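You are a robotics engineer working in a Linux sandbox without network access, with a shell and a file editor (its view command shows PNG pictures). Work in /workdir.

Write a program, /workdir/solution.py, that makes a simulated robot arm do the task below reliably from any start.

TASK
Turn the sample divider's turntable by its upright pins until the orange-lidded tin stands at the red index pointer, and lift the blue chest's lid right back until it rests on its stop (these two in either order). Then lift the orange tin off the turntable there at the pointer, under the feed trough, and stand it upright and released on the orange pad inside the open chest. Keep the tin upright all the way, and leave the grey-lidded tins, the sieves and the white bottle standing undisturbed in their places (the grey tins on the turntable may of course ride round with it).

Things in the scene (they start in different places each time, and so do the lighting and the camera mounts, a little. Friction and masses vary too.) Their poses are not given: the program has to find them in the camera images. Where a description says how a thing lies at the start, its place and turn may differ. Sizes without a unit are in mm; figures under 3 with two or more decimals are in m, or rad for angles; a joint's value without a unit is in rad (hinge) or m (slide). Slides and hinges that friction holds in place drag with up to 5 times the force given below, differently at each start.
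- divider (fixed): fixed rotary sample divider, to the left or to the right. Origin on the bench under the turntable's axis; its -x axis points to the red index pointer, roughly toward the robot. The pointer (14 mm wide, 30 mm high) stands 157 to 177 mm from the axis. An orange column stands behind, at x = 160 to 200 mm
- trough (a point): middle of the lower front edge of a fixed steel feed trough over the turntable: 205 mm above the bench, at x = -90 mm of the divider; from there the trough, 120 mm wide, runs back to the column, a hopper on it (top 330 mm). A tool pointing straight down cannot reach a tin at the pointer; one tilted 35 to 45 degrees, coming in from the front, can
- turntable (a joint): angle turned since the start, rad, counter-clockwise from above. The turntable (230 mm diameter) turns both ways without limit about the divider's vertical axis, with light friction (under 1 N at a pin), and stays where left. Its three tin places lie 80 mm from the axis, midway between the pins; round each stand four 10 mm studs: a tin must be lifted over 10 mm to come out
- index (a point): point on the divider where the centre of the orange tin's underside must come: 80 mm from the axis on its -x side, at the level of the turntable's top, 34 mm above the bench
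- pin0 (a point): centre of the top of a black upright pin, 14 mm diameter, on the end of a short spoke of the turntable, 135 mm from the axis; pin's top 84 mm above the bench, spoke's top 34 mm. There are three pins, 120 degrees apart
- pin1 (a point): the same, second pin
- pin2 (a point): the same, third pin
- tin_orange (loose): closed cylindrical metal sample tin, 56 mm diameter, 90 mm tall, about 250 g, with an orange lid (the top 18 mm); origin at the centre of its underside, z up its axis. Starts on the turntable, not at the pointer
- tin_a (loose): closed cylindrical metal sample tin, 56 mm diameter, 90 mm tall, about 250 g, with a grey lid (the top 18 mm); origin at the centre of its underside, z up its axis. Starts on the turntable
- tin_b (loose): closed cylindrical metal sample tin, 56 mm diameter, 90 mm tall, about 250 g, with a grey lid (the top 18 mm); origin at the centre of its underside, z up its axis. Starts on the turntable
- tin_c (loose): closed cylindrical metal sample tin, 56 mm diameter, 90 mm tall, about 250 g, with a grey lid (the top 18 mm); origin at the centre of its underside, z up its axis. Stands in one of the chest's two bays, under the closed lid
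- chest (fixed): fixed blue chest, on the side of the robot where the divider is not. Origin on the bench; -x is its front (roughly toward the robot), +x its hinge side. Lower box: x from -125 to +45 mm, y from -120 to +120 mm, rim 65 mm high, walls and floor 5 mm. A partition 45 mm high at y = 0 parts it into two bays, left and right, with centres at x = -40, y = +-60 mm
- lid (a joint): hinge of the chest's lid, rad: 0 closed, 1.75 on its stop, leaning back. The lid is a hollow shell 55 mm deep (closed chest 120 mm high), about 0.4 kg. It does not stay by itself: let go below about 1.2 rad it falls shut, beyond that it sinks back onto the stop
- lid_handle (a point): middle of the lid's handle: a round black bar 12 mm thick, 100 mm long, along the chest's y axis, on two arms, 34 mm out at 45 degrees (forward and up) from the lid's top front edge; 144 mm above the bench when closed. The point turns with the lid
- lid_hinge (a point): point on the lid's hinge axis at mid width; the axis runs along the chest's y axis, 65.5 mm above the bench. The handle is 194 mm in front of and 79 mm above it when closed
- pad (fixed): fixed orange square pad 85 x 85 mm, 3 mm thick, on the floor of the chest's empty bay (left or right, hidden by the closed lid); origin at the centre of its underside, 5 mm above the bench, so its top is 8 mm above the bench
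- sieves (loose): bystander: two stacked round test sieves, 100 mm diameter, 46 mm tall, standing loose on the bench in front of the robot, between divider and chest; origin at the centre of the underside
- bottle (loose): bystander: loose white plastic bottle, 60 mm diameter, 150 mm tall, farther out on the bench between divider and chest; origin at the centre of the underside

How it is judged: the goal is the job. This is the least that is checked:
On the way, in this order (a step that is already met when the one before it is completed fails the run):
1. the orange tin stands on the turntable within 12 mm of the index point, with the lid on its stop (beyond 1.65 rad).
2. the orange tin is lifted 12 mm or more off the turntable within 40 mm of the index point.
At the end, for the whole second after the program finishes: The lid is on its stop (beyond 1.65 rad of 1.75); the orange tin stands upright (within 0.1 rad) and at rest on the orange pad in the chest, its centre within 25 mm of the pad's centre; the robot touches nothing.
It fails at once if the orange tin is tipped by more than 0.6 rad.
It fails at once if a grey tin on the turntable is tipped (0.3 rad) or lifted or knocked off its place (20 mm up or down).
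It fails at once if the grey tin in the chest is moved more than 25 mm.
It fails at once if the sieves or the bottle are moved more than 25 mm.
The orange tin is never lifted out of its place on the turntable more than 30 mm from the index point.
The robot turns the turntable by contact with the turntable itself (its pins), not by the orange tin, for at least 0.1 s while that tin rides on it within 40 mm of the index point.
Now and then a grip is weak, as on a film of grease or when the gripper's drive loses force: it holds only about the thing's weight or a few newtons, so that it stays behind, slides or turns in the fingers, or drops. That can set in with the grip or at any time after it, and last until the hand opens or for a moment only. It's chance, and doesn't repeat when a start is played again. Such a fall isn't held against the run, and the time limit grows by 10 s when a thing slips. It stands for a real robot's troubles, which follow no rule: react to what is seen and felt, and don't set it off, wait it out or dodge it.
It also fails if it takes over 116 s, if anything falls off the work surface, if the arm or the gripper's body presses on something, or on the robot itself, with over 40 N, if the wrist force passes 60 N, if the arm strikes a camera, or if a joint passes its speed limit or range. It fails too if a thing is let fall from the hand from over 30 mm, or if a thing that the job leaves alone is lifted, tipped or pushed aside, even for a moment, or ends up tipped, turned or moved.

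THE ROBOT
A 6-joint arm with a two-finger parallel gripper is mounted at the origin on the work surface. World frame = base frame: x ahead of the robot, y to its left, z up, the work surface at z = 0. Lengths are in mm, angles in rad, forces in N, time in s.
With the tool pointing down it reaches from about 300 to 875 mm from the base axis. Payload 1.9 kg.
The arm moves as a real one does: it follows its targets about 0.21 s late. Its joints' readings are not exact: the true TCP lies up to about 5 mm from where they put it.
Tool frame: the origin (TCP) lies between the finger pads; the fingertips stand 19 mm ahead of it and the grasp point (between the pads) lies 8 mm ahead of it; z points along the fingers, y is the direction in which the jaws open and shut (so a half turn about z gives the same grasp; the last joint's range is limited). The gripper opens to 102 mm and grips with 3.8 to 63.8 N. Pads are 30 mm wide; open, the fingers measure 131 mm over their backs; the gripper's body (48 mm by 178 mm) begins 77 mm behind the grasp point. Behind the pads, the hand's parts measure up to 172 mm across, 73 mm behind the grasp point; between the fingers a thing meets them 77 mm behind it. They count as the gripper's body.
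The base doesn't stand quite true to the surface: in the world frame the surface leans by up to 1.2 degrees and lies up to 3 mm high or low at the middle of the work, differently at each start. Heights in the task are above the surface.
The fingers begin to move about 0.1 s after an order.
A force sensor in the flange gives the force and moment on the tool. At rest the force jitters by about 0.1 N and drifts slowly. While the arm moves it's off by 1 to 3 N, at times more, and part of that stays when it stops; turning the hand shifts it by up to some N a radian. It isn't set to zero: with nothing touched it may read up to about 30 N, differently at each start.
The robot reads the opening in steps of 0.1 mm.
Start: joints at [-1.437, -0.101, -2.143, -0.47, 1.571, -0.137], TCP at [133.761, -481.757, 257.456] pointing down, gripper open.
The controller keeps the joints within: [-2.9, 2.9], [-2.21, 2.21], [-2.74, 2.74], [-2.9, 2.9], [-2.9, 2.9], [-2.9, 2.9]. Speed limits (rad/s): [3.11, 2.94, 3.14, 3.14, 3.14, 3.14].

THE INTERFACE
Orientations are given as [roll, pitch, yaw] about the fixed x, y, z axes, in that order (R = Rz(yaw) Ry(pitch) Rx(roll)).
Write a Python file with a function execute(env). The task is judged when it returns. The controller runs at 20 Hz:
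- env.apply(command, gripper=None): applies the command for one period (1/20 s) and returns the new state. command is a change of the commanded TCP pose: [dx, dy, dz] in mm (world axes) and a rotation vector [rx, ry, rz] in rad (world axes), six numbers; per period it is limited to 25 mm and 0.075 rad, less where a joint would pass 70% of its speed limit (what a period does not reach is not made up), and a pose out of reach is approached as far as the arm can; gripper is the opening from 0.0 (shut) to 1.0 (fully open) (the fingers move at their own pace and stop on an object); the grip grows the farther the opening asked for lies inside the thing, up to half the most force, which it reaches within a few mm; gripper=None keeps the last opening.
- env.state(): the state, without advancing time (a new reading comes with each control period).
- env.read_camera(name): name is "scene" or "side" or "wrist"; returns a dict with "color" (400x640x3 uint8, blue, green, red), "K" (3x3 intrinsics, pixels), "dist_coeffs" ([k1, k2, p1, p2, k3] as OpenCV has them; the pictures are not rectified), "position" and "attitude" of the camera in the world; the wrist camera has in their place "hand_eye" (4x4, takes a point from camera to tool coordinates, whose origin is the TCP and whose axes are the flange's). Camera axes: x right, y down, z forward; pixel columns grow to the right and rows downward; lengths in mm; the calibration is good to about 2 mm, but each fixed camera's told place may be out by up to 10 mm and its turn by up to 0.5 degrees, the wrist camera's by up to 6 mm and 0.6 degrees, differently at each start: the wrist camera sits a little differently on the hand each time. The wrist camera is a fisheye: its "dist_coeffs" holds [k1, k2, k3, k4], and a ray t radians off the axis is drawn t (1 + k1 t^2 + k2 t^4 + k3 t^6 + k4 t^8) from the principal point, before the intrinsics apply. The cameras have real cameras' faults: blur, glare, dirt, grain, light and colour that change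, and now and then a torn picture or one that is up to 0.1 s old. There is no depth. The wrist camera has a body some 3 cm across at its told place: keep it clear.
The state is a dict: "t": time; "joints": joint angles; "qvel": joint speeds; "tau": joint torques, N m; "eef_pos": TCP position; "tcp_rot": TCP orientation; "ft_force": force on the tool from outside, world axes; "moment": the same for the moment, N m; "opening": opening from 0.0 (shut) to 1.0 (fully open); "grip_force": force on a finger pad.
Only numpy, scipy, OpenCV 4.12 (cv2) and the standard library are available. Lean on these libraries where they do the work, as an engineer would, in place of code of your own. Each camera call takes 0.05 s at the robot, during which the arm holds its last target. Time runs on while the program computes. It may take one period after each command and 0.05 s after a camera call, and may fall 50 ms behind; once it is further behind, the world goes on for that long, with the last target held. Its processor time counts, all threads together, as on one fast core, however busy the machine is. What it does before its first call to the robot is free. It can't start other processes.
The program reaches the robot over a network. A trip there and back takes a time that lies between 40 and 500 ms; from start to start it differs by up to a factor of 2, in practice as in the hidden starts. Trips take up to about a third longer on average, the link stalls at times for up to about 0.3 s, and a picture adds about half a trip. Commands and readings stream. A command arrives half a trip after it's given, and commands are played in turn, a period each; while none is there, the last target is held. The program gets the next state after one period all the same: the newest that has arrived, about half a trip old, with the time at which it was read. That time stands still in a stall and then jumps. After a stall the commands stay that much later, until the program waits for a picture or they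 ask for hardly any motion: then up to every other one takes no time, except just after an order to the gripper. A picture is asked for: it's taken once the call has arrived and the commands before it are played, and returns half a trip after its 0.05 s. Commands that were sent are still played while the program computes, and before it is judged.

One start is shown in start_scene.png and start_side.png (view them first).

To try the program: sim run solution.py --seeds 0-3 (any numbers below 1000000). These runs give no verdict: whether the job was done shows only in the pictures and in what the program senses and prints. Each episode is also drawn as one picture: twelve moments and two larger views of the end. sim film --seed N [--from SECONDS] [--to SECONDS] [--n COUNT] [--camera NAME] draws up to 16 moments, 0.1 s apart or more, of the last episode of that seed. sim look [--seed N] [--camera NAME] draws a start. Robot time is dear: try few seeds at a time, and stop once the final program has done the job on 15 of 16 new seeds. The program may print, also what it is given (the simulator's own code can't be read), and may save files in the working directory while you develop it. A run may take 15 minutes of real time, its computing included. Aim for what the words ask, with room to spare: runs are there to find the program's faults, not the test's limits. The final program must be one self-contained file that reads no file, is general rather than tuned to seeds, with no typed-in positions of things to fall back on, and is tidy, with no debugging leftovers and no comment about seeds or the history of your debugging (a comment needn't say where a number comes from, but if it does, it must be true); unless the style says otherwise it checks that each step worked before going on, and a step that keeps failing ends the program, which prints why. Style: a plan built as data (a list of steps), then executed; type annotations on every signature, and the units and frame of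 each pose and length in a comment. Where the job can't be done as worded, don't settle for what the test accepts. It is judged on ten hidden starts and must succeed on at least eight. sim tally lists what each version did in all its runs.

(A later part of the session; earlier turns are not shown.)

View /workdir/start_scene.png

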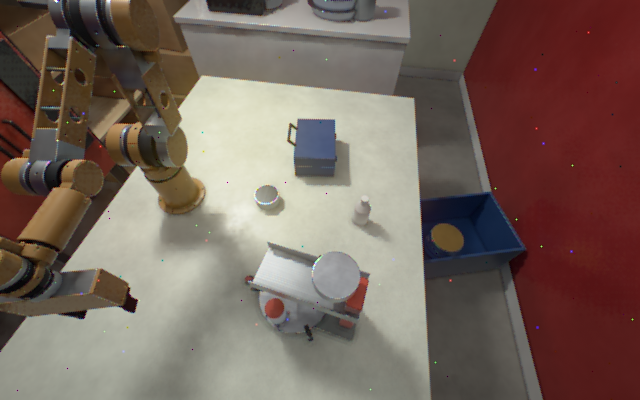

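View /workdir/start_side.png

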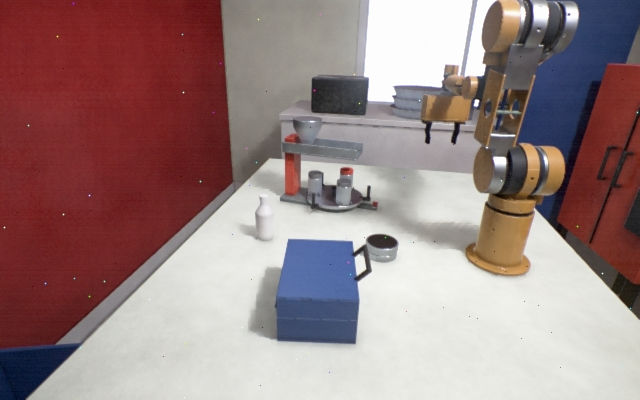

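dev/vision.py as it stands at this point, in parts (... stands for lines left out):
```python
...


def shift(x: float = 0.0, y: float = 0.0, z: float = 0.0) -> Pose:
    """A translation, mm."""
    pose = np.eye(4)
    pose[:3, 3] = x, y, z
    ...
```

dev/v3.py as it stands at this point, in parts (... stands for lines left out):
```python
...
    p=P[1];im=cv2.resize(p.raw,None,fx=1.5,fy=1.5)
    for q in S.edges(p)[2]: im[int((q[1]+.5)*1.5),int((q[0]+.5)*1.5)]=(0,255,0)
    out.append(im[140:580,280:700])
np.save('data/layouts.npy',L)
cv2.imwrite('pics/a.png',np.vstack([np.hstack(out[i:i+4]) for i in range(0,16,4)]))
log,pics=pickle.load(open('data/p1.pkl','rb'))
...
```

```bash
cd /workdir; cat > solution.py <<'E'
"""Index the orange tin on the sample divider, open the chest and stand the tin on its pad.

Lengths are in mm, angles in rad, forces in N and times in s. A Pose is a 4x4 rigid
transform. The frames are:
  world    the robot's base
  bench    the work surface: the world frame, raised and leaned a little
  chest    on the bench, +x toward the hinge;  lid: on the hinge, as the chest when shut
  divider  on the bench under the turntable's axis, -x toward the pointer
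  table    the divider's frame, turned so that the orange tin's place lies on its -x axis
  tin      the centre of the orange tin's underside, z up its axis
  tool     at the TCP, z along the fingers, y along the jaws' travel, camera on the +x side

A solid model of the fixtures is fitted to colour edges in the pictures by an iterated
Kalman filter, which also estimates the bench's lean and the wrist camera's mounting error.
The same model keeps the routes clear. The job itself is the list PLAN at the end.
"""
from __future__ import annotations

import copy
from dataclasses import dataclass
from typing import Any, Callable, Sequence

import cv2
import numpy as np
from scipy.interpolate import BSpline, interp1d
from scipy.ndimage import gaussian_filter1d, map_coordinates
from scipy.optimize import least_squares
from scipy.spatial.transform import Rotation

Array = np.ndarray
Pose = np.ndarray
Span = tuple[float, float]

cv2.setNumThreads(1)


class Setback(Exception):
    """A step did not work; the message says why."""


def require(condition: bool, reason: str) -> None:
    """Raise a Setback unless the condition holds."""
    if not condition:
        raise Setback(reason)


# ---------------------------------------------------------------------------- geometry

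def shift(x: float = 0.0, y: float = 0.0, z: float = 0.0) -> Pose:
    """A translation, mm."""
    pose = np.eye(4)
    pose[:3, 3] = x, y, z
    return pose


def turn(x: float = 0.0, y: float = 0.0, z: float = 0.0) -> Pose:
    """A rotation, given as a rotation vector, rad."""
    pose = np.eye(4)
    pose[:3, :3] = cv2.Rodrigues(np.array([x, y, z], float))[0]
    return pose


def from_rpy(position: Array, rpy: Array) -> Pose:
    """The pose (world) of a position (mm, world) and a roll, pitch and yaw (rad)."""
    pose = shift(*position)
    pose[:3, :3] = Rotation.from_euler("xyz", rpy).as_matrix()
    return pose


def to_parent(pose: Pose, points: Array) -> Array:
    """Points (mm) given in the pose's own frame, in the frame that the pose is given in."""
    return np.asarray(points) @ pose[:3, :3].T + pose[:3, 3]


def to_local(pose: Pose, points: Array) -> Array:
    """The inverse of to_parent."""
    return (np.asarray(points) - pose[:3, 3]) @ pose[:3, :3]


def wrap(angle: float) -> float:
    """The same angle within -pi to pi, rad."""
    return (angle + np.pi) % (2 * np.pi) - np.pi


def lattice(*axes: Sequence[float]) -> Array:
    """All combinations of the values along each axis, one per row."""
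    return np.stack(np.meshgrid(*axes, indexing="ij"), -1).reshape(-1, len(axes)).astype(float)


def pointing(tilt: float, heading: float = 0.0) -> Pose:
    """A tool attitude that points down, tilted (rad) toward a heading (rad from +x), camera ahead."""
    return turn(z=heading) @ turn(y=-tilt) @ turn(x=np.pi)


# ---------------------------------------------------------------------------- the things

THIRD = 2 * np.pi / 3                                 # rad between pins, and between tins
TIN_RADIUS, TIN_HEIGHT, TIN_LID = 28.0, 90.0, 18.0    # mm, tin frame
TABLE_TOP, PIN_TOP = 34.0, 84.0                       # mm above the bench
PIN_CIRCLE, PIN_WIDTH = 135.0, 14.0                   # mm, table frame
SEAT = shift(-80.0, 0.0, TABLE_TOP)                   # mm: the orange tin's place in the table frame, the index in the divider's
HINGE = shift(45.0, 0.0, 65.5)                        # mm, chest frame
HANDLE = shift(-194.0, 0.0, 79.0)                     # mm, lid frame
HANDLE_WIDTH = 12.0                                   # mm across the bar
LID_STOP = 1.75                                       # rad about the hinge
BAY_X, BAY_Y, PAD_TOP = -40.0, 60.0, 8.0              # mm, chest frame
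SIEVES_TOP = 46.0                                     # mm above the bench
WORK_X, WORK_Y = (280.0, 1000.0), (-600.0, 600.0)     # mm, world: where things are searched for


@dataclass(frozen=True)
class Solid:
    """A box, or a cylinder along its own z axis, fixed to one of the scene's frames."""
    body: str       # name of that frame
    place: Pose     # the solid's centre in that frame, mm
    half: Array     # half sizes along the solid's own axes, mm
    round: bool
    colour: str     # the cue its outline is found by; empty if it only hides and obstructs


def box(body: str, x: Span, y: Span, z: Span, colour: str = "", frame: Pose = shift()) -> Solid:
    """A box with these spans (mm) in a frame given in the body's frame."""
    spans = np.array([x, y, z], float)
    return Solid(body, frame @ shift(*spans.mean(1)), np.ptp(spans, axis=1) / 2, False, colour)


def rod(body: str, frame: Pose, radius: float, z: Span, colour: str = "") -> Solid:
    """A cylinder (mm) along the z axis of a frame given in the body's frame."""
    return Solid(body, frame @ shift(z=np.mean(z)), np.array([radius, radius, np.ptp(z) / 2]), True, colour)


def tin_solids(body: str, frame: Pose, colour: str) -> list[Solid]:
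    """A tin and its coloured lid, standing on a frame (mm) given in the body's frame."""
    return [rod(body, frame, TIN_RADIUS, (0, TIN_HEIGHT - TIN_LID)),
            rod(body, frame, TIN_RADIUS, (TIN_HEIGHT - TIN_LID, TIN_HEIGHT), colour)]


def build_model() -> list[Solid]:
    """Everything but the chest's contents; mm, each solid in the frame it names."""
    solids = [
        box("chest", (-125, -120), (-120, 120), (0, 65), "blue"),        # walls
        box("chest", (40, 45), (-120, 120), (0, 65), "blue"),
        box("chest", (-120, 40), (-120, -115), (0, 65), "blue"),
        box("chest", (-120, 40), (115, 120), (0, 65), "blue"),
        box("chest", (-120, 40), (-2.5, 2.5), (0, 45), "blue"),          # partition
        box("chest", (-120, 40), (-115, 115), (0, 5), "blue"),           # floor
        box("lid", (-170, 0), (-120, 120), (-0.5, 54.5), "blue"),
        rod("lid", HANDLE @ turn(x=np.pi / 2), HANDLE_WIDTH / 2, (-50, 50), "dark"),
        box("divider", (160, 200), (-30, 30), (10, 262), "orange"),      # column
        box("divider", (-177, -157), (-7, 7), (10, 30), "orange"),       # pointer
        box("divider", (-90, 200), (-62, 62), (205, 240)),               # trough
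        rod("divider", shift(x=120), 60, (240, 330)),                    # hopper
        rod("divider", shift(), 115, (24, TABLE_TOP)),                   # turntable
        rod("divider", shift(), 15, (TABLE_TOP, 66)),                    # hub
        *tin_solids("tin", shift(), "orange"),
    ]
    for y in (-50, 50):                                                  # the handle's arms
        solids.append(rod("lid", HANDLE @ shift(y=y) @ turn(y=0.75 * np.pi), HANDLE_WIDTH / 2, (0, 34), "dark"))
    for k in (1, 2):
        solids += tin_solids("table", turn(z=k * THIRD) @ SEAT, "dark")
    for k in (0.5, 1.5, 2.5):                                            # pins and spokes
        spoke = turn(z=k * THIRD)
        solids.append(rod("table", spoke @ shift(x=-PIN_CIRCLE), PIN_WIDTH / 2, (TABLE_TOP, PIN_TOP), "dark"))
        solids.append(box("table", (-142, -105), (-6, 6), (26, 35), "dark", spoke))
    return solids


def chest_contents(side: int) -> list[Solid]:
    """The pad in the bay on this side (+1 left, -1 right) and the grey tin in the other; mm, chest frame."""
    return [box("chest", (-42.5, 42.5), (-42.5, 42.5), (5, PAD_TOP), "orange", shift(BAY_X, side * BAY_Y)),
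            *tin_solids("chest", shift(BAY_X, -side * BAY_Y, 5), "")]


def outline(solid: Solid, eye: Array) -> tuple[Array, Array]:
    """Points (mm) on the silhouette seen from the eye, and outward directions; all in the solid's frame."""
    half = solid.half
    spacing = 10.0 if half.max() > 60 else 5.0  # mm
    points, tangents, starts = [np.empty((0, 3))], [np.empty((0, 3))], []
    if solid.round:
        radius, distance = half[0], np.hypot(*eye[:2])
        angles = np.linspace(0, 2 * np.pi, max(10, int(2 * np.pi * radius / spacing)), endpoint=False)
        radial = np.c_[np.cos(angles), np.sin(angles), 0 * angles]
        for end in (-1, 1):
            rim = radial[(radial @ eye > radius) != (end * eye[2] > half[2])]
            points.append(rim * radius + [0, 0, end * half[2]])
            tangents.append(np.cross(rim, [0, 0, 1]))
            if distance > radius:
                angle = np.arctan2(eye[1], eye[0]) + end * np.arccos(radius / distance)
                starts.append((radius * np.array([np.cos(angle), np.sin(angle), 0]), 2))
    else:
        for axis in range(3):
            across = np.arange(3) != axis
            for signs in lattice([-1, 1], [-1, 1]):
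                facing = (signs * eye[across] - half[across]) / np.linalg.norm(eye)
                if facing.min() < 0 and facing.max() > 0.25:  # a face seen edge-on mirrors the bench
                    starts.append((np.insert(signs * half[across], axis, 0), axis))
    for start, axis in starts:
        count, along = max(2, int(2 * half[axis] / spacing)), np.eye(3)[axis]
        points.append(start + np.outer((2 * np.arange(count) + 1 - count) / count * half[axis], along))
        tangents.append(np.tile(along, (count, 1)))
    edge = np.vstack(points)
    outward = np.cross(np.vstack(tangents), edge - eye)
    return edge, outward * (np.sign(np.sum(outward * edge, 1)) / np.linalg.norm(outward, axis=1))[:, None]


def first_hit(placed: list[tuple[Solid, Pose]], eye: Array, targets: Array) -> Array:
    """Index of the solid that each ray from the eye through a target (mm, world) meets first, or -1."""
    depths = [np.full(len(targets), 1e6)]
    for solid, pose in placed:
        origin, rays = to_local(pose, eye), (targets - eye) @ pose[:3, :3] + 1e-9
        slabs = np.stack([(-solid.half - origin) / rays, (solid.half - origin) / rays])
        enter, leave = slabs.min(0).max(1), slabs.max(0).min(1)
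        if solid.round:
            a, b = np.sum(rays[:, :2] ** 2, 1), rays[:, :2] @ origin[:2]
            root = np.sqrt(np.maximum(b * b - a * (origin[:2] @ origin[:2] - solid.half[0] ** 2), 0))
            enter, leave = np.maximum(enter, (-b - root) / a), np.minimum(leave, (-b + root) / a)
        depths.append(np.where((enter < leave) & (enter > 0), enter, np.inf))
    return np.argmin(depths, 0) - 1


def distance_to(placed: list[tuple[Solid, Pose]], points: Array) -> Array:
    """Signed distance (mm) from each point (mm, world) to the nearest of the solids."""
    nearest = np.full(points.shape[:-1], np.inf)
    for solid, pose in placed:
        local = np.abs(to_local(pose, points))
        if solid.round:
            local[..., 0], local[..., 1] = np.hypot(local[..., 0], local[..., 1]), 0
        beyond = local - solid.half
        nearest = np.minimum(nearest, np.linalg.norm(np.maximum(beyond, 0), axis=-1) + np.minimum(beyond.max(-1), 0))
    return nearest


# ---------------------------------------------------------------------------- the arm

PERIOD = 0.05                                             # s
JAWS = 102.0                                              # mm between the pads, fully open
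GRASP_POINT = 8.0                                         # mm along the tool's z
SHOULDER_HEIGHT, SIDE_OFFSET = 287.03, 68.3               # mm above the base and beside the arm's plane
UPPER_ARM, FOREARM, WRIST_LINK, HAND_LENGTH = 356.08, 359.13, 211.2, 221.0  # mm between joints; last: to the TCP
FLANGE = np.array([[0, -1, 0], [0, 0, -1], [1, 0, 0]])    # tool axes in the last link's frame
JOINT_RANGE = np.array([2.9, 2.21, 2.74, 2.9, 2.9, 2.9])  # rad, either way
JOINT_SPEED = 1.3                                         # rad/s
TURN_SPEED = 1.1                                          # rad/s of the tool
BASE_KEEP_OUT = 112.0                                     # mm from the base's axis to the fourth joint's
FORCE_LIMIT = 25.0                                        # N of change that ends a move


def forward(joints: Array) -> Array:
    """TCP poses (mm, world) for rows of joint angles (rad)."""
    q1, q2, q3, q4, q5, q6 = joints.T
    pitches = np.array([q2, q2 - q3, q2 - q3 + q4])
    links = np.array([UPPER_ARM, FOREARM, WRIST_LINK])
    base = Rotation.from_euler("z", q1[:, None])
    wrist = base.apply(np.c_[links @ np.sin(pitches), SIDE_OFFSET + 0 * q1, SHOULDER_HEIGHT + links @ np.cos(pitches)])
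    poses = np.tile(np.eye(4), (len(joints), 1, 1))
    poses[:, :3, :3] = (base * Rotation.from_euler("YZY", np.c_[pitches[2], q5, -q6])).as_matrix() @ FLANGE
    poses[:, :3, 3] = wrist + HAND_LENGTH * poses[:, :3, 2]
    return poses


def inverse(poses: Array) -> tuple[Array, Array]:
    """Joint angles (rad) for TCP poses (mm, world), and the slack (mm) left to the arm's nearest limit."""
    x, y, z = (poses[:, :3, 3] - HAND_LENGTH * poses[:, :3, 2]).T
    reach = np.sqrt(np.maximum(x * x + y * y - SIDE_OFFSET ** 2, 0))
    q1 = np.arctan2(y, x) - np.arctan2(SIDE_OFFSET, reach)
    axes = Rotation.from_euler("z", -q1[:, None]).as_matrix() @ poses[:, :3, :3]
    pitch = np.arctan2(-axes[:, 2, 2], axes[:, 0, 2])
    out, up = reach - WRIST_LINK * np.sin(pitch), z - SHOULDER_HEIGHT - WRIST_LINK * np.cos(pitch)
    span = np.hypot(out, up)
    elbow = np.arccos(np.clip((span ** 2 - UPPER_ARM ** 2 - FOREARM ** 2) / (2 * UPPER_ARM * FOREARM), -1, 1))
    q2 = np.arctan2(out, up) - np.arctan2(FOREARM * np.sin(elbow), UPPER_ARM + FOREARM * np.cos(elbow))
    joints = np.c_[q1, q2, -elbow, pitch - q2 - elbow, np.arccos(-axes[:, 1, 2]),
                   np.arctan2(-axes[:, 1, 0], -axes[:, 1, 1])]
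    slack = np.c_[(JOINT_RANGE - np.abs(joints)) * FOREARM, UPPER_ARM + FOREARM - 8 - span,
                  out - BASE_KEEP_OUT + np.maximum(up - 60, 0)]
    return joints, slack.min(1)


def reachable(poses: Sequence[Pose]) -> bool:
    """Whether the arm can take all these TCP poses (mm, world)."""
    return bool(inverse(np.array(poses))[1].min() > 3)


def line(start: Pose, end: Pose, count: int = 30) -> Array:
    """Poses along the straight way between two poses (mm, world)."""
    share = np.linspace(0, 1, count)[:, None]
    twist = Rotation.from_matrix(end[:3, :3] @ start[:3, :3].T).as_rotvec()
    poses = np.tile(start, (count, 1, 1))
    poses[:, :3, :3] = Rotation.from_rotvec(share * twist).as_matrix() @ start[:3, :3]
    poses[:, :3, 3] += share * (end - start)[:3, 3]
    return poses


def hand_spheres(opening: float) -> Array:
    """Spheres (x, y, z, radius; mm, tool frame) round the fingers, body, camera and wrist at a jaw opening (mm)."""
    fingers = [(0, side * (opening / 2 + y), z, radius)
               for side in (-1, 1) for y, z, radius in ((7, 5, 15), (12, -22, 18), (16, -50, 22))]
    return np.vstack([fingers, lattice([0], [-65, -22, 22, 65], [-93, -145], [30]),
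                      [(73, 0, -152, 22), (0, 0, -HAND_LENGTH, 45)]])


class Arm:
    """Streams smooth motions and gripper orders to the controller."""

    def __init__(self, env: Any) -> None:
        self.env = env
        self.state = env.state()
        self.target = self.measured()  # commanded TCP pose: mm, world

    def measured(self) -> Pose:
        """The TCP pose as last read: mm, world."""
        return from_rpy(self.state["eef_pos"], self.state["tcp_rot"])

    @property
    def opening(self) -> float:
        """The gap between the pads, mm."""
        return self.state["opening"] * JAWS

    def send(self, pose: Pose, opening: float | None = None) -> None:
        """Command a TCP pose (mm, world), and perhaps a jaw opening (mm), for one period."""
        twist = Rotation.from_matrix(pose[:3, :3] @ self.target[:3, :3].T).as_rotvec()
        self.state = self.env.apply(np.r_[(pose - self.target)[:3, 3], twist],
                                    None if opening is None else opening / JAWS)
        self.target = pose

    def follow(self, path: Sequence[Pose], speed: float, watch: Callable[[], None] | None = None) -> None:
        """Run through closely spaced TCP poses (mm, world) at a speed (mm/s), calling watch each period."""
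        poses = np.array([self.target, *path])
        joints, slack = inverse(poses)
        require(slack[1:].min() > min(0, slack[0] - 1), "the move is out of the arm's reach")
        attitudes = Rotation.from_matrix(poses[:, :3, :3])
        lapses = np.max([np.linalg.norm(np.diff(poses[:, :3, 3], axis=0), axis=1) / speed,
                         (attitudes[1:] * attitudes[:-1].inv()).magnitude() / TURN_SPEED,
                         np.abs(np.diff(joints, axis=0)).max(1) / JOINT_SPEED], axis=0)
        times = np.r_[0, np.cumsum(lapses + 1e-6)]
        blend = 2.0 if speed < 150 else 3.0  # periods
        ticks = np.arange(-2 * blend, times[-1] / PERIOD + 2 * blend + 1) * PERIOD
        timed = interp1d(times, joints, axis=0)(np.clip(ticks, 0, times[-1]))
        stream = forward(gaussian_filter1d(timed, blend, axis=0, mode="nearest", truncate=2))
        forces = []
        for i, pose in enumerate(stream):
            self.send(pose)
            forces.append(self.state["ft_force"])
            if np.linalg.norm(forces[-1] - forces[max(0, i - 12)]) > FORCE_LIMIT:
                for earlier in stream[max(0, i - 16):i][::-1]:
                    self.send(earlier)
                raise Setback("the hand met something")
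            if watch:
                watch()

    def move(self, pose: Pose, speed: float, watch: Callable[[], None] | None = None) -> None:
        """Go straight to a TCP pose (mm, world) at a speed (mm/s)."""
        self.follow(line(self.target, pose), speed, watch)

    def settle(self) -> None:
        """Wait until the arm has caught up and stands still."""
        for waited in range(30):
            self.send(self.target)
            gap = np.linalg.norm(self.state["eef_pos"] - self.target[:3, 3])  # mm
            if waited >= 4 and gap < 2.5 and np.abs(self.state["qvel"]).max() < 0.008:
                return

    def set_jaws(self, opening: float) -> None:
        """Order a jaw opening (mm) without waiting for it."""
        self.send(self.target, opening)

    def work_jaws(self, opening: float) -> None:
        """Order a jaw opening (mm) and wait until the fingers have stopped."""
        self.set_jaws(opening)
        since, last = self.state["t"] + 0.45, self.opening
        for _ in range(70):
            self.send(self.target)
            if abs(self.opening - last) > 0.25:
                since, last = self.state["t"], self.opening
            if self.state["t"] > since + 0.2:
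                return

    def grips(self, width: float) -> bool:
        """Whether the pads have stopped on a thing of this width (mm)."""
        return abs(self.opening - width) < 1.2 + 0.04 * width


# ---------------------------------------------------------------------------- vision

class Picture:
    """The median of three frames from one camera (which removes torn ones), as colour cues."""

    def __init__(self, shots: list[dict], tool: Pose, opening: float) -> None:
        """The TCP pose (mm, world) and the jaw opening (mm) are those at which the frames were taken."""
        shot = shots[-1]
        self.tool, self.opening = tool, opening
        self.matrix, self.distortion = np.array(shot["K"]), np.array(shot["dist_coeffs"])
        self.on_wrist = "hand_eye" in shot
        # The camera's told pose: mm, world.
        self.pose = tool @ shot["hand_eye"] if self.on_wrist else from_rpy(shot["position"], shot["attitude"])
        image = np.sort([s["color"] for s in shots], axis=0)[len(shots) // 2]
        image = cv2.GaussianBlur(cv2.medianBlur(image, 3).astype(np.float32), (0, 0), 0.7)
        self.shape = image.shape[:2]
        bench = self.project(lattice(np.arange(*WORK_X, 20), np.arange(*WORK_Y, 20), [0]), self.pose)
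        columns, rows = bench[sample(self.clear_view(self.pose), bench) > 0].astype(int).T
        blue, green, red = cv2.split(image / np.percentile(image[rows, columns], 65, axis=0).astype(np.float32))
        level = (blue + green + red + 0.5) / 3
        self.cues = {"blue": (blue - red) / level, "orange": (red - np.maximum(green, blue)) / level,
                     "dark": 1 - green}

    def project(self, points: Array, camera: Pose) -> Array:
        """Pixels of points (mm, world) for the camera at a pose (mm, world)."""
        x, y, z = np.moveaxis(to_local(camera, points), -1, 0)
        if self.on_wrist:
            side = np.hypot(x, y) + 1e-9
            angle = np.minimum(np.arctan2(side, z), 1.7)
            gain = angle * np.polyval([*self.distortion[::-1], 1], angle ** 2) / side
            u, v = x * gain, y * gain
        else:
            k1, k2, p1, p2, k3 = self.distortion
            x, y = x / np.maximum(z, 1), y / np.maximum(z, 1)
            r2 = np.minimum(x * x + y * y, 2.0)
            gain = np.polyval([k3, k2, k1, 1], r2)
            u = x * gain + 2 * p1 * x * y + p2 * (r2 + 2 * x * x)
            v = y * gain + 2 * p2 * x * y + p1 * (r2 + 2 * y * y)
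        return np.stack([u, v], -1) * np.diag(self.matrix)[:2] + self.matrix[:2, 2]

    def clear_view(self, camera: Pose) -> Array:
        """A mask of the pixels that the hand does not cover, for the camera at a pose (mm, world)."""
        mask = np.ones(self.shape, np.uint8)
        if self.on_wrist:
            gap = self.opening / 2
            finger = np.vstack([lattice([-15, 15], [gap, gap + 10], [19, -15]),  # mm, tool frame
                                lattice([-15, 15], [gap + 4, gap + 28], [-45, -69])])
            body = np.vstack([lattice([24], np.arange(-90, 91, 15), [-72]),      # mm, tool frame
                              [[24, 90, -110], [24, 90, -150], [0, 0, -150], [24, -90, -150], [24, -90, -110]]])
            for side in (-1, 1):
                pixels = self.project(to_parent(self.tool, finger * [1, side, 1]), camera)
                cv2.fillConvexPoly(mask, cv2.convexHull(pixels.astype(np.int32)), 0)
            cv2.fillPoly(mask, [self.project(to_parent(self.tool, body), camera).astype(np.int32)], 0)
        return cv2.erode(mask, np.ones((11, 11), np.uint8), borderValue=0)


def sample(layer: Array, pixels: Array) -> Array:
    """An image layer's values at pixels; zero outside it."""
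    return map_coordinates(layer, [pixels[..., 1], pixels[..., 0]], order=1)


def evidence(pictures: Sequence[Picture], colour: str, probes: Array, places: Array) -> Array:
    """Per picture and place (x, y in mm and heading in rad; world), the mean colour cue at probes (mm, in the place's frame)."""
    cos, sin = np.cos(places[:, 2:]), np.sin(places[:, 2:])
    x, y, z = np.asarray(probes).T
    points = np.stack([places[:, :1] + cos * x - sin * y, places[:, 1:2] + sin * x + cos * y, z + 0 * cos], -1)
    return np.array([np.clip(sample(p.cues[colour], p.project(points, p.pose)), 0, 0.6).mean(1) for p in pictures])


def search_chest(pictures: Sequence[Picture]) -> Array:
    """The shut chest's rough x, y (mm) and heading (rad) in the world."""
    places = lattice(np.arange(*WORK_X, 12), np.arange(*WORK_Y, 12), [0])
    top = lattice([-100, -40, 20], [-90, 0, 90], [110])  # mm, chest frame
    spot = places[np.argmax(evidence(pictures, "blue", top, places).prod(0))]
    places = spot + lattice(np.arange(-48, 49, 6), np.arange(-48, 49, 6), np.arange(-0.7, 0.71, 0.05))
    corners = lattice([-118, 38], [-113, -40, 40, 113], [20, 115])  # mm, chest frame
    return places[np.argmax(evidence(pictures, "blue", corners, places).mean(0))]


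def search_divider(pictures: Sequence[Picture]) -> Array:
    """The divider's rough x, y (mm) and heading (rad) in the world, from its column and pointer."""
    places = lattice(np.arange(*WORK_X, 12), np.arange(*WORK_Y, 12), [0])
    column = lattice([-12, 12], [-22, 22], [30, 80, 130, 180, 250])  # mm from the column's foot, divider axes
    pointer = lattice([-347], [0], [25])                             # likewise
    spot = places[np.argmax(evidence(pictures, "orange", column, places).prod(0))]
    places = spot + lattice(np.arange(-20, 21, 5), np.arange(-20, 21, 5), np.arange(-0.7, 0.71, 0.02))
    score = 2 * evidence(pictures, "orange", column, places) + evidence(pictures, "orange", pointer, places)
    x, y, heading = places[np.argmax(score.mean(0))]
    return np.array([x - 180 * np.cos(heading), y - 180 * np.sin(heading), heading])


def search_table(pictures: Sequence[Picture], divider: Array) -> float:
    """The orange tin's rough angle (rad) from the pointer, for the divider's x, y (mm) and heading in the world."""
    angles = np.arange(-np.pi, np.pi, 0.02)
    places = divider + np.outer(angles, [0, 0, 1])
    lid = to_parent(SEAT, lattice([-15, 0, 15], [-15, 0, 15], [TIN_HEIGHT - 4]))  # mm, table frame
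    pin = lattice([-PIN_CIRCLE], [-3, 3], [45, 60, 75])                           # mm, along a spoke
    pins = np.vstack([to_parent(turn(z=k * THIRD), pin) for k in (0.5, 1.5, 2.5)])
    score = evidence(pictures, "orange", lid, places) + evidence(pictures, "dark", pins, places)
    return angles[np.argmax(score.mean(0))]


# The estimate's parts (mm and rad).
BENCH = slice(0, 3)     # height at the middle of the work; lean about world x and y
CHEST = slice(3, 6)     # x, y and heading, bench frame
DIVIDER = slice(6, 9)   # likewise
TABLE = 9               # the orange tin's place from the pointer, counter-clockwise
LID = 10                # hinge angle
TIN = slice(11, 16)     # the tin's shift and lean from where it is expected, tin frame
MOUNT = slice(16, 22)   # the wrist camera's shift and turn from its told pose, camera frame
VIEW = slice(22, 28)    # likewise for the latest picture alone
START_SPREAD = np.r_[2, .012, .012, 15, 15, .06, 15, 15, .06, .1, 1e-3, 1, 1, .2, 1e-3, 1e-3, [3] * 3, [.005] * 3, [1] * 6]
EDGE_NOISE = 2.0        # pixels; generous, as neighbouring samples err alike


class Scene:
    """The estimate of where everything is, with its covariance."""

    def __init__(self) -> None:
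        self.solids = build_model()
        self.x = np.zeros(len(START_SPREAD))
        self.covariance = np.diag(START_SPREAD ** 2)
        self.tool = np.eye(4)                          # TCP pose at the latest picture: mm, world
        self.tin_on, self.tin_at = "table", SEAT       # what carries the tin, and where: mm, that frame

    def frames(self, x: Array | None = None) -> dict[str, Pose]:
        """All frames (mm, world) by name, for the estimate or for a trial value of it."""
        x = self.x if x is None else x
        middle = np.mean(WORK_X)
        bench = shift(middle, 0, x[BENCH][0]) @ turn(*x[BENCH][1:]) @ shift(-middle)
        chest = bench @ shift(*x[CHEST][:2]) @ turn(z=x[CHEST][2])
        divider = bench @ shift(*x[DIVIDER][:2]) @ turn(z=x[DIVIDER][2])
        frames = {"bench": bench, "chest": chest, "lid": chest @ HINGE @ turn(y=x[LID]),
                  "divider": divider, "table": divider @ turn(z=x[TABLE]), "tool": self.tool}
        frames["tin"] = frames[self.tin_on] @ self.tin_at @ shift(*x[TIN][:3]) @ turn(*x[TIN][3:])
        return frames

    def __getitem__(self, name: str) -> Pose:
        """One frame: mm, world."""
        return self.frames()[name]

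    def placed(self, without: str = "") -> list[tuple[Solid, Pose]]:
        """The solids, but for one body's, with their poses (mm, world)."""
        frames = self.frames()
        return [(solid, frames[solid.body] @ solid.place) for solid in self.solids if solid.body != without]

    def expect(self, part: slice | int, value: Array | float, spread: Sequence[float] | float) -> None:
        """Replace a part of the estimate by a new guess with this standard deviation (mm, rad)."""
        index = np.atleast_1d(np.arange(len(self.x))[part])
        self.x[index] = value
        self.covariance[index, :] = self.covariance[:, index] = 0
        self.covariance[index, index] = np.square(spread)

    def expect_tin(self, carrier: str, place: Pose, spread: Sequence[float]) -> None:
        """Expect the tin at a place (mm) in the carrier's frame, give or take a spread (mm, rad; tin frame)."""
        self.tin_on, self.tin_at = carrier, place
        self.expect(TIN, 0.0, spread)

    def camera(self, picture: Picture, x: Array) -> Pose:
        """The corrected pose (mm, world) of a picture's camera."""
        error = x[VIEW] + x[MOUNT] * picture.on_wrist
        return picture.pose @ shift(*error[:3]) @ turn(*error[3:])

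    def edges(self, picture: Picture, clear: Array) -> tuple[Array, Array, Array, Array]:
        """The colour edges that should show: each sample's solid, point (mm, world), pixel and outward normal."""
        placed, camera = self.placed(), self.camera(picture, self.x)
        eye, parts = camera[:3, 3], []
        for i, (solid, pose) in enumerate(placed):
            if solid.colour:
                edge, outward = outline(solid, to_local(pose, eye))
                parts.append((np.full(len(edge), i), to_parent(pose, edge), outward @ pose[:3, :3].T))
        owners, points, outward = map(np.concatenate, zip(*parts))
        inner, outer = first_hit(placed, eye, np.vstack([points - 2 * outward, points + 5 * outward])).reshape(2, -1)
        colours = np.array([solid.colour for solid in self.solids] + [""])
        contrast = (colours[outer] != colours[owners]) & ((colours[owners] != "dark") | (colours[outer] == ""))
        pixels = picture.project(points, camera)
        normals = picture.project(points + outward, camera) - pixels
        normals /= np.linalg.norm(normals, axis=1, keepdims=True) + 1e-9
        keep = (inner == owners) & contrast & (sample(clear, pixels) > 0)
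        return owners[keep], points[keep], pixels[keep], normals[keep]

    def find_edges(self, picture: Picture, clear: Array, reach: float) -> tuple[Array, Array, Array, Array]:
        """Search up to reach pixels across each edge: its body, its offset (pixels), whether found, and the Jacobian."""
        owners, points, pixels, normals = self.edges(picture, clear)
        colours = np.array([solid.colour for solid in self.solids])[owners]
        bodies = np.array([solid.body for solid in self.solids])[owners]
        offsets = np.arange(-reach - 1, reach + 1.01, 0.25)
        probes = pixels[:, None] + offsets[:, None] * normals[:, None]
        profiles = np.zeros(probes.shape[:2])
        for colour, cue in picture.cues.items():
            profiles[colours == colour] = sample(cue, probes[colours == colour])
        offsets = offsets[4:-4]
        drops = (profiles[:, :-8] - profiles[:, 8:]) * sample(clear, probes[:, 4:-4])
        best = np.argmax(drops * np.exp(-0.25 * (offsets / reach) ** 2), axis=1)
        found = (drops[np.arange(len(best)), best] > 0.08) & (np.abs(offsets[best]) < reach)

        members = {name: bodies == name for name in np.unique(bodies)}
        frames, nudge = self.frames(), 1e-5
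        local = {name: to_local(frames[name], points[rows]) for name, rows in members.items()}
        jacobian = np.empty((len(points), len(self.x)))
        for i, trial in enumerate(self.x + nudge * np.eye(len(self.x))):
            frames = self.frames(trial)
            for name, rows in members.items():
                points[rows] = to_parent(frames[name], local[name])
            jacobian[:, i] = np.sum((picture.project(points, self.camera(picture, trial)) - pixels) * normals, 1) / nudge
        return bodies, offsets[best], found, jacobian

    def fit(self, picture: Picture, reaches: Sequence[float] = (12, 7, 4, 3)) -> dict[str, float]:
        """Update the estimate from a picture; returns for each body the share of its edges that match."""
        self.tool = picture.tool
        self.expect(VIEW, 0.0, [0.8] * 3 + [0.002] * 3 if picture.on_wrist else [5] * 3 + [0.005] * 3)
        clear = picture.clear_view(self.camera(picture, self.x))
        prior, prior_information = self.x, np.linalg.inv(self.covariance)
        for reach in reaches:
            bodies, offsets, found, jacobian = self.find_edges(picture, clear, reach)
            misses = offsets
            for scale in reach / np.array([1, 2, 3, 3]):
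                weighted = jacobian.T * (found / (1 + (misses / scale) ** 2) ** 2 / EDGE_NOISE ** 2)
                information = prior_information + weighted @ jacobian
                step = np.linalg.solve(information, weighted @ offsets + prior_information @ (prior - self.x))
                misses = offsets - jacobian @ step
            self.x = self.x + step
        self.covariance = np.linalg.inv(information)
        matched = found & (np.abs(misses) < 1.8)
        return {name: matched[bodies == name].sum() / max(np.sum(bodies == name), 12) for name in self.frames()}


# ---------------------------------------------------------------------------- routes

ROUTE_MARGIN = 20.0   # mm sought between the hand and anything else
ROUTE_SLACK = 18.0    # mm sought to the arm's limits
TIN_SPHERES = lattice([0], [0], [18, 45, 72], [30])  # x, y, z, radius: mm, tin frame


def clearances(obstacles: list[tuple[Solid, Pose]], spheres: Array, poses: Array, floor: float) -> Array:
    """Per TCP pose (mm, world) and sphere (mm, tool frame), the gap (mm) to the obstacles or the floor (mm, world z)."""
    centres = spheres[:, :3] @ poses[:, :3, :3].transpose(0, 2, 1) + poses[:, None, :3, 3]
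    return np.minimum(distance_to(obstacles, centres), centres[..., 2] - floor) - spheres[:, 3]


def plan_route(obstacles: list[tuple[Solid, Pose]], spheres: Array, start: Pose, goal: Pose, climb_cost: float) -> Array:
    """A clear, reachable path between TCP poses (mm, world): an arc round the base, bent by a spline as needed."""
    count = 36
    share = np.linspace(0, 1, count)
    arc = line(start, goal, count)
    ends = np.array([complex(*start[:2, 3]), complex(*goal[:2, 3])])
    around = np.interp(share, [0, 1], np.abs(ends)) * np.exp(1j * np.interp(share, [0, 1], np.angle(ends)))
    arc[:, 0, 3], arc[:, 1, 3] = around.real, around.imag
    basis = BSpline.design_matrix(share, np.r_[0, 0, 0, np.linspace(0, 1, 5), 1, 1, 1], 3).toarray()[:, 1:-1]
    lever = 150.0  # mm that count as much as one rad of heading

    def bent(bends: Array) -> Array:
        """The arc with its control points moved by rows of x, y, z and heading times lever (mm, world)."""
        change, poses = basis @ bends.reshape(-1, 4), arc.copy()
        poses[:, :3, 3] += change[:, :3]
        poses[:, :3, :3] = Rotation.from_euler("z", change[:, 3:] / lever).as_matrix() @ arc[:, :3, :3]
        return poses

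    def costs(bends: Array) -> Array:
        """Missing clearance and slack, and the detour (mm)."""
        poses = bent(bends)
        detour = np.diff(basis @ bends.reshape(-1, 4), axis=0) * [1, 1, climb_cost, 1]
        return np.r_[np.maximum(ROUTE_MARGIN - clearances(obstacles, spheres, poses, SIEVES_TOP), 0).ravel(),
                     np.maximum(ROUTE_SLACK - inverse(poses)[1], 0), 0.25 * detour.ravel()]

    for first_guess in ([0, 0, 0, 0], [-60, 0, 0, 0], [-40, 0, 120, 0]):  # mm, world
        bends = np.tile(np.array(first_guess, float), basis.shape[1])
        if costs(bends).any():
            bends = least_squares(costs, bends, x_scale=30, ftol=0.02, max_nfev=20).x
        poses = bent(bends)
        gaps = clearances(obstacles, spheres, poses, SIEVES_TOP).min(1)
        if gaps.min() > min(ROUTE_MARGIN / 2, gaps[0] - 3, gaps[-1] - 3) and reachable(poses[1:]):
            return poses
    raise Setback("there is no clear route")


# ---------------------------------------------------------------------------- the job

TRAVEL_SPEED, CARRY_SPEED, WORK_SPEED, NEAR_SPEED = 380.0, 170.0, 110.0, 70.0  # mm/s
STANDOFF = 70.0             # mm back along the tool's z from which a thing is approached
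NARROW = 48.0               # mm between the pads on the way to a pin or the handle
LIGHT_GRIP = 1.5            # mm ordered inside a pin or the handle, so that it can turn and slide
PIN_TILT = 0.5              # rad of the tool toward the turntable's axis
PIN_GRIP_HEIGHT = 68.0      # mm above the bench
INDEX_TOLERANCE = 0.06      # rad of the turntable
TIN_TILT = 0.7              # rad of the tool toward the tin
TIN_GRIP_HEIGHT = 66.0      # mm, tin frame
TIN_LIFT = 22.0             # mm straight up from where the tin stands
CARRY_HEIGHT = 92.0         # mm from the bench to the tin's underside
RELEASE_OPENING = 72.0      # mm between the pads inside a bay
TOUCH_FORCE = 2.0           # N of support that shows the tin has landed
GOOD_MATCH = 0.45           # share of a body's edges that must be found


class Job:
    """The robot, the estimate and the moves that the steps share."""

    def __init__(self, env: Any) -> None:
        self.env, self.arm, self.scene = env, Arm(env), Scene()
        self.pad = np.eye(4)     # centre of the pad's top: mm, chest frame
        self.tin_lost = False    # whether the tin must be searched for before it is grasped

    def photograph(self, camera: str) -> Picture:
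        """A picture taken with the arm at rest."""
        if camera == "wrist":
            self.arm.settle()
        shots = [self.env.read_camera(camera) for _ in range(3)]
        self.arm.state = self.env.state()
        return Picture(shots, self.arm.measured(), self.arm.opening)

    def adopt(self, picture: Picture, body: str, reaches: Sequence[float] = (12, 7, 4, 3)) -> bool:
        """Fit the estimate to a picture, and keep the result if the named body is found in it."""
        trial = copy.deepcopy(self.scene)
        found = trial.fit(picture, reaches)[body] > GOOD_MATCH
        if found:
            self.scene = trial
        return found

    def look(self, body: str) -> None:
        """Refine the estimate with the wrist camera, which must show the named body."""
        picture = self.photograph("wrist")
        require(self.adopt(picture, body) or self.adopt(picture, body, (24, 16, 10, 6, 4, 3)),
                f"the wrist camera does not show the {body} where it is expected")

    def travel(self, goal: Pose) -> None:
        """Take the empty hand to a TCP pose (mm, world) by a clear route."""
        route = plan_route(self.scene.placed(), hand_spheres(self.arm.opening), self.arm.target, goal, 1.0)
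        self.arm.follow(route, TRAVEL_SPEED)

    def let_go(self, opening: float) -> None:
        """Open the jaws (mm) and draw the hand back along its axis."""
        self.arm.work_jaws(opening)
        self.arm.move(self.arm.target @ shift(z=-STANDOFF), WORK_SPEED)

    def view_of(self, body: str, x: float, y: float, z: float, tilt: float, heading: float) -> Pose:
        """A TCP pose (mm, world) from a position (mm), tilt and heading (rad) in a body's frame."""
        return self.scene[body] @ shift(x, y, z) @ pointing(tilt, heading)

    def chest_view(self) -> Pose:
        """The TCP pose (mm, world) from which the wrist camera sees the whole chest."""
        return self.view_of("chest", -140, 0, 235, 0.2, 0)

    def handle_path(self) -> list[Pose]:
        """TCP poses (mm, world) that take the handle from shut to just short of the stop."""
        chest, angles = self.scene["chest"], np.linspace(0, LID_STOP - 0.03, 40)
        bars = [to_parent(HINGE @ turn(y=angle), HANDLE[:3, 3]) for angle in angles]  # mm, chest frame
        spin = turn(z=np.copysign(np.pi / 2, -chest[1, 3]))
        for first_tilt, last_tilt in lattice([0.4, 0.2, 0], [-0.17, 0]):
            path = [chest @ shift(*bar) @ pointing(tilt) @ spin @ shift(z=-5)
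                    for bar, tilt in zip(bars, np.linspace(first_tilt, last_tilt, len(bars)))]
            if reachable([path[0] @ shift(z=-STANDOFF), *path, path[-1] @ shift(z=-STANDOFF)]):
                return path
        raise Setback("the handle's arc is out of reach")

    def pin_pose(self, angle: float) -> Pose:
        """The TCP pose (mm, world) that holds a pin standing at an angle (rad) from the pointer."""
        return (self.scene["divider"] @ turn(z=angle) @ shift(-PIN_CIRCLE, 0, PIN_GRIP_HEIGHT)
                @ pointing(PIN_TILT) @ shift(z=-GRASP_POINT))

    def tin_grasp(self) -> tuple[Pose, float]:
        """A clear TCP pose (mm, world) for grasping the standing tin, and the jaw opening (mm) to come with."""
        tin, obstacles = self.scene["tin"], self.scene.placed(without="tin")
        centre = shift(*to_parent(tin, [0, 0, TIN_GRIP_HEIGHT]))
        nearest = min(("divider", "chest"), key={n: np.linalg.norm((self.scene[n] - tin)[:2, 3])
                                                 for n in ("divider", "chest")}.get)
        facing = self.scene[nearest].copy()
        facing[:3, 3] = 0
        options = []
        for opening, tilt, heading in lattice([JAWS - 8, RELEASE_OPENING], [TIN_TILT, 0.5, 0.3],
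                                              [0, 0.3, -0.3, 0.6, -0.6, 1, -1, 1.5, -1.5]):
            grasp = centre @ facing @ pointing(tilt, heading) @ shift(z=-GRASP_POINT)
            sweep = np.array([*line(grasp @ shift(z=-STANDOFF), grasp, 5), shift(z=TIN_LIFT) @ grasp])
            if reachable(sweep):
                options.append((min(clearances(obstacles, hand_spheres(opening), sweep, 0).min(), 8), grasp, opening))
        require(bool(options), "the tin is out of reach")
        gap, grasp, opening = options[np.argmax([option[0] for option in options])]
        require(gap > -6, "there is no room for the fingers round the tin")
        return grasp, opening

    def tin_in_hand(self) -> Pose:
        """The held tin's pose: mm, tool frame."""
        return np.linalg.inv(self.scene.tool) @ self.scene["tin"]

    def watch_grip(self) -> None:
        """Stop the move if the tin has left the fingers."""
        require(self.arm.opening > 2 * TIN_RADIUS - 8, "the tin has slipped out of the fingers")

    def check_hold(self) -> None:
        """Measure how the tin sits in the hand, and make sure that it is still well held."""
        self.watch_grip()
        self.scene.expect_tin("tool", self.tin_in_hand(), [3, 1.5, 12, 0.01, 0.02])
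        self.look("tin")
        self.watch_grip()

    def tool_for_tin(self, place: Pose) -> Pose:
        """The TCP pose (mm, world) that puts the held tin at a place (mm, world)."""
        return place @ np.linalg.inv(self.tin_in_hand())


def find_fixtures(job: Job) -> None:
    """Find the chest, the divider and the turntable's angle with the fixed cameras."""
    pictures = [job.photograph(camera) for camera in ("scene", "side")]
    job.scene = Scene()
    job.scene.x[CHEST], job.scene.x[DIVIDER] = search_chest(pictures), search_divider(pictures)
    job.scene.x[TABLE] = search_table(pictures, job.scene.x[DIVIDER])
    matches = [job.scene.fit(picture, (8, 5, 3)) for picture in pictures]
    for body in ("lid", "divider", "table"):
        require(max(match[body] for match in matches) > GOOD_MATCH, f"the fixed cameras do not show the {body}")


def measure_chest(job: Job) -> None:
    """Measure the chest from above."""
    job.arm.set_jaws(JAWS)
    job.travel(job.chest_view())
    job.look("lid")


def open_lid(job: Job) -> None:
    """Take the handle between the pads and lead it back to the stop."""
    if job.scene.x[LID] > LID_STOP - 0.07:
        return
    job.arm.set_jaws(NARROW)
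    job.travel(job.handle_path()[0] @ shift(z=-STANDOFF))
    job.look("lid")
    path = job.handle_path()
    job.arm.move(path[0], NEAR_SPEED)
    job.arm.settle()
    try:
        job.arm.work_jaws(HANDLE_WIDTH - LIGHT_GRIP)
        require(job.arm.grips(HANDLE_WIDTH), "the fingers missed the handle")
        job.arm.follow(path, WORK_SPEED)
        job.arm.settle()
        job.scene.expect(LID, LID_STOP, 0.05)
    finally:
        job.let_go(NARROW)


def check_lid(job: Job) -> None:
    """See whether the lid rests on its stop or has fallen shut."""
    job.arm.set_jaws(JAWS)
    job.travel(job.chest_view())
    picture = job.photograph("wrist")
    if not job.adopt(picture, "lid"):
        job.scene.expect(LID, 0.0, 1e-3)
    require(job.scene.x[LID] > LID_STOP - 0.07, "the lid is not on its stop")


def find_pad(job: Job) -> None:
    """See which bay holds the orange pad."""
    picture, sides = job.photograph("wrist"), (-1, 1)
    orange = []
    for side in sides:
        probes = lattice([-25, 0, 25], [-25, 0, 25], [0]) + [BAY_X, side * BAY_Y, PAD_TOP]  # mm, chest frame
        orange.append(np.median(sample(picture.cues["orange"],
                                       picture.project(to_parent(job.scene["chest"], probes), picture.pose))))
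    require(max(orange) > max(min(orange), 0) + 0.15, "neither bay shows the pad")
    side = sides[np.argmax(orange)]
    job.pad = shift(BAY_X, side * BAY_Y, PAD_TOP)
    job.scene.solids = build_model() + chest_contents(side)
    require(job.adopt(picture, "chest"), "the open chest does not match its model")


def measure_divider(job: Job) -> None:
    """Measure the divider and the turntable's angle from the front quarter that faces the chest."""
    side = -np.sign(job.scene["divider"][1, 3])
    job.scene.expect(TABLE, job.scene.x[TABLE], 0.1)
    job.travel(job.view_of("divider", -130, side * 130, 190, 0.3, -side * 0.8))
    job.look("table")


def turn_table(job: Job) -> None:
    """Bring the orange tin to the pointer, by strokes of whichever pin is in the free front third."""
    for _ in range(3):
        angle = wrap(job.scene.x[TABLE])
        if abs(angle) < INDEX_TOLERANCE:
            return
        sense = -np.sign(angle)
        ahead = (0.5 if abs(angle) < THIRD + 0.1 else 1.5) * THIRD * sense  # rad from the tin to the pin used
        job.arm.set_jaws(NARROW)
        job.travel(job.pin_pose(angle + ahead) @ shift(z=-STANDOFF))
        job.look("table")
        first, last = wrap(job.scene.x[TABLE] + ahead), sense * THIRD / 2
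        job.arm.move(job.pin_pose(first), NEAR_SPEED)
        job.arm.settle()
        try:
            job.arm.work_jaws(PIN_WIDTH - LIGHT_GRIP)
            require(job.arm.grips(PIN_WIDTH), "the fingers missed the pin")
            job.arm.follow([job.pin_pose(a) for a in np.linspace(first, last, 30)], NEAR_SPEED)
            job.arm.settle()
            job.scene.expect(TABLE, last - ahead, 0.05)
        finally:
            job.let_go(NARROW)


def check_index(job: Job) -> None:
    """Look at the orange tin from the front, to see that it stands at the pointer."""
    job.arm.set_jaws(JAWS - 8)
    job.travel(job.view_of("divider", SEAT[0, 3], 0, TABLE_TOP + TIN_GRIP_HEIGHT, TIN_TILT, 0)
               @ shift(z=-GRASP_POINT - STANDOFF))
    job.look("tin")
    require(abs(wrap(job.scene.x[TABLE])) < INDEX_TOLERANCE, "the tin is not at the pointer")


def find_tin(job: Job) -> None:
    """Find the tin again if it has left the hand anywhere but on the pad."""
    if not job.tin_lost:
        return
    job.let_go(RELEASE_OPENING)
    for c in ("scene", "side", "wrist"):
        job.photograph(c)
    raise Setback("lost")


def grasp_tin(job: Job) -> None:
    """Close the hand on the standing tin and lift it clear."""
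    grasp, opening = job.tin_grasp()
    standoff = grasp @ shift(z=-STANDOFF)
    job.arm.set_jaws(opening)
    if np.linalg.norm((standoff - job.arm.target)[:3, 3]) > 15:
        job.travel(standoff)
        job.look("tin")
        grasp, opening = job.tin_grasp()
    job.arm.move(grasp, NEAR_SPEED)
    job.look("tin")
    job.tin_lost = True
    job.arm.work_jaws(0)
    require(job.arm.grips(2 * TIN_RADIUS), "the fingers missed the tin")
    tin = job.scene["tin"].copy()
    tin[:3, :3] = (job.scene.tool @ turn(x=np.pi) @ turn(y=np.arccos(-job.scene.tool[:3, 2] @ tin[:3, 2])))[:3, :3]
    held = np.linalg.inv(job.scene.tool) @ tin
    held[1, 3] = 0
    job.scene.expect_tin("tool", held, [1, 1, 1, 0.01, 0.01])
    job.arm.move(shift(z=TIN_LIFT) @ job.arm.target, NEAR_SPEED, job.watch_grip)
    job.check_hold()
    require(job.scene["tin"][2, 3] - tin[2, 3] > TIN_LIFT - 7, "the tin has slid down in the fingers")


def carry_tin(job: Job) -> None:
    """Carry the tin, upright, out from under the trough and to above the pad."""
    scene, arm = job.scene, job.arm
    x, y, _ = to_local(scene["divider"], scene["tin"][:3, 3])
    if x > -135 and abs(y) < 100:
        back = scene["divider"][:3, 0] * (-135 - x)
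        arm.move(shift(*back) @ arm.target, WORK_SPEED, job.watch_grip)
    rise = CARRY_HEIGHT - to_local(scene["bench"], (arm.target @ job.tin_in_hand())[:3, 3])[2]
    arm.move(shift(z=max(rise, 0)) @ arm.target, WORK_SPEED, job.watch_grip)
    spheres = np.vstack([hand_spheres(arm.opening), np.c_[to_parent(job.tin_in_hand(), TIN_SPHERES[:, :3]), TIN_SPHERES[:, 3]]])
    goal = job.tool_for_tin(scene["chest"] @ job.pad @ shift(z=CARRY_HEIGHT - PAD_TOP))
    arm.follow(plan_route(scene.placed(without="tin"), spheres, arm.target, goal, 4.0), CARRY_SPEED, job.watch_grip)
    job.check_hold()


def set_tin_down(job: Job) -> None:
    """Lower the tin until the pad takes its weight, and release it."""
    arm = job.arm
    arm.move(job.tool_for_tin(job.scene["chest"] @ job.pad @ shift(z=14)), NEAR_SPEED, job.watch_grip)
    job.check_hold()
    arm.move(job.tool_for_tin(job.scene["chest"] @ job.pad @ shift(z=4)), NEAR_SPEED / 2, job.watch_grip)
    arm.settle()
    free = arm.state["ft_force"][2]
    for _ in range(60):
        arm.send(shift(z=-0.2) @ arm.target)
        job.watch_grip()
        if arm.state["ft_force"][2] - free > TOUCH_FORCE:
            break
    else:
        raise Setback("the tin does not meet the pad")
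    arm.send(shift(z=0.6) @ arm.target)
    job.let_go(RELEASE_OPENING)
    job.scene.expect_tin("chest", job.pad, [8, 8, 1, 0.02, 0.02])


def check_tin(job: Job) -> None:
    """See that the tin stands upright on the pad."""
    job.look("tin")
    tin = np.linalg.inv(job.scene["chest"] @ job.pad) @ job.scene["tin"]  # mm from the pad's top, chest axes
    require(np.hypot(*tin[:2, 3]) < 15 and tin[2, 2] > np.cos(0.08), "the tin does not stand on the middle of the pad")
    job.tin_lost = False


# ---------------------------------------------------------------------------- the plan

@dataclass(frozen=True)
class Step:
    """One action, which raises a Setback if it does not work."""
    action: Callable[[Job], None]
    retry_from: Callable[[Job], None]  # the action to go back to after a setback
    tries: int = 3


PLAN = [
    Step(find_fixtures, retry_from=find_fixtures),
    Step(measure_chest, retry_from=measure_chest),
    Step(open_lid, retry_from=measure_chest),
    Step(check_lid, retry_from=open_lid),
    Step(find_pad, retry_from=find_pad),
    Step(measure_divider, retry_from=measure_divider),
    Step(turn_table, retry_from=measure_divider),
    Step(check_index, retry_from=turn_table),
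    Step(find_tin, retry_from=find_tin, tries=1),
    Step(grasp_tin, retry_from=find_tin),
    Step(carry_tin, retry_from=find_tin),
    Step(set_tin_down, retry_from=find_tin),
    Step(check_tin, retry_from=find_tin),
]


def execute(env: Any) -> None:
    """Work through the plan; a step that keeps failing ends the program."""
    job = Job(env)
    actions = [step.action for step in PLAN]
    failures = [0] * len(PLAN)
    index = 0
    while index < len(PLAN):
        step = PLAN[index]
        try:
            step.action(job)
            index += 1
        except Setback as setback:
            failures[index] += 1
            print(f"{job.arm.state['t']:.1f} s: {step.action.__name__} failed: {setback}")
            if failures[index] >= step.tries:
                print(f"Giving up: {step.action.__name__} failed {failures[index]} times.")
                return
            index = actions.index(step.retry_from)
    print(f"{job.arm.state['t']:.1f} s: done; the tin stands on the pad.")
E
cat > dev/hooks.py <<'E'

# ---- dev hooks
import pickle as _pk, time as _tm
_L={'pics':[],'states':[],'fits':[],'marks':[]}
_pi=Picture.__init__
def _init(self,shots,tool,opening):
    _pi(self,shots,tool,opening); self.idx=len(_L['pics']); _L['pics'].append((shots,tool,opening))
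Picture.__init__=_init
_fit=Scene.fit
def _f(self,p,reaches=(12,7,4,3)):
    pre=(self.x.copy(),self.covariance.copy())
    r=_fit(self,p,reaches)
    _L['fits'].append(dict(pic=p.idx,pre=pre,x=self.x.copy(),on=self.tin_on,at=self.tin_at,n=len(self.solids),pad=self.solids[-3].place[1,3],r=r,step=_L['marks'][-1][0],reaches=reaches))
    return r
Scene.fit=_f
_send=Arm.send
def _s(self,pose,opening=None):
    _send(self,pose,opening); _L['states'].append((self.state,pose,opening,_L['marks'][-1][0]))
Arm.send=_s
def _wrapstep(a):
    def w(job):
        _L['marks'].append((a.__name__,job.arm.state['t'])); a(job)
    w.__name__=a.__name__; return w
_m={s.action:_wrapstep(s.action) for s in PLAN}
PLAN=[Step(_m[s.action],_m[s.retry_from],s.tries) for s in PLAN]
_ex=execute
def execute(env):
    try: _ex(env)
    finally:
        n='/workdir/data/r_%d.pkl'%(_tm.time()*100%1e8)
        _pk.dump(_L,open(n,'wb')); print(n,' '.join('%s %.0f'%(m[0][:9],m[1]) for m in _L['marks']))
E
cat > dev/off.py <<'E'
import sys,time;sys.path.insert(0,'.')
from solution import *
import solution as S
np.set_printoptions(precision=2,suppress=True,linewidth=200)
q=np.array([[-1.437,-0.101,-2.143,-0.47,1.571,-0.137]]);print(forward(q)[0],inverse(forward(q)))
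class Env:
    def __init__(s): s.T=forward(q)[0];s.t=0;s.g=1;s.lim=0;s.path=[];s.fz=0
    def state(s): return dict(t=s.t,eef_pos=s.T[:3,3].copy(),tcp_rot=Rotation.from_matrix(s.T[:3,:3]).as_euler('xyz'),opening=max(s.g,s.lim/102),qvel=np.zeros(6),ft_force=np.array([0,0,s.fz]),grip_force=30)
    def apply(s,c,g=None):
        assert np.linalg.norm(c[:3])<25 and np.linalg.norm(c[3:])<.075
        s.T=s.T.copy();s.T[:3,3]+=c[:3];s.T[:3,:3]=turn(*c[3:])[:3,:3]@s.T[:3,:3];s.t+=.05;s.path.append(s.T)
        if g is not None:s.g=g
        return s.state()
def look(job,b): job.arm.settle();job.scene.tool=job.arm.measured()
Job.look=look
rng=np.random.default_rng(0)
L=np.load('data/layouts.npy')
for k in range(int(sys.argv[1])):
    x=L[k%16].copy()
    if k>=16: x[3:10]+=rng.uniform(-1,1,7)*[20,20,.08,20,20,.08,3]
    for side in(-1,1):
        e=Env();j=Job(e);j.scene.x[3:10]=x[3:10];o=[];c0=time.process_time()
        try:
          for f,lim in((measure_chest,0),(open_lid,12),('v',0),(measure_divider,0),(turn_table,14),(check_index,0),(grasp_tin,56),(carry_tin,56)):
            e.lim=lim;e.path=[e.T]
            if f=='v': j.travel(j.chest_view());j.pad=shift(BAY_X,side*60,8);j.scene.solids=build_model()+chest_contents(side)
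            else: f(j)
            P=np.array(e.path);o.append('%3d'%inverse(P)[1].min())
          tin=P@j.tin_in_hand()
          sph=np.vstack([hand_spheres(56),np.c_[to_parent(j.tin_in_hand(),TIN_SPHERES[:,:3]),TIN_SPHERES[:,3]]])
          o.append('clr %.0f zmax %.0f tilt %.3f n %d'%(clearances(j.scene.placed('tin'),sph,P[25:],0).min(),tin[:,2,3].max(),np.arccos(tin[:,2,2].min().clip(0,1)),len(P)))
        except Setback as s: o.append('FAIL %s %s'%(f,s))
        print(k,side,x[3:10],*o,'t %.0f cpu %.1f'%(e.t,time.process_time()-c0))
E
OMP_NUM_THREADS=1 python3 dev/off.py 24
```

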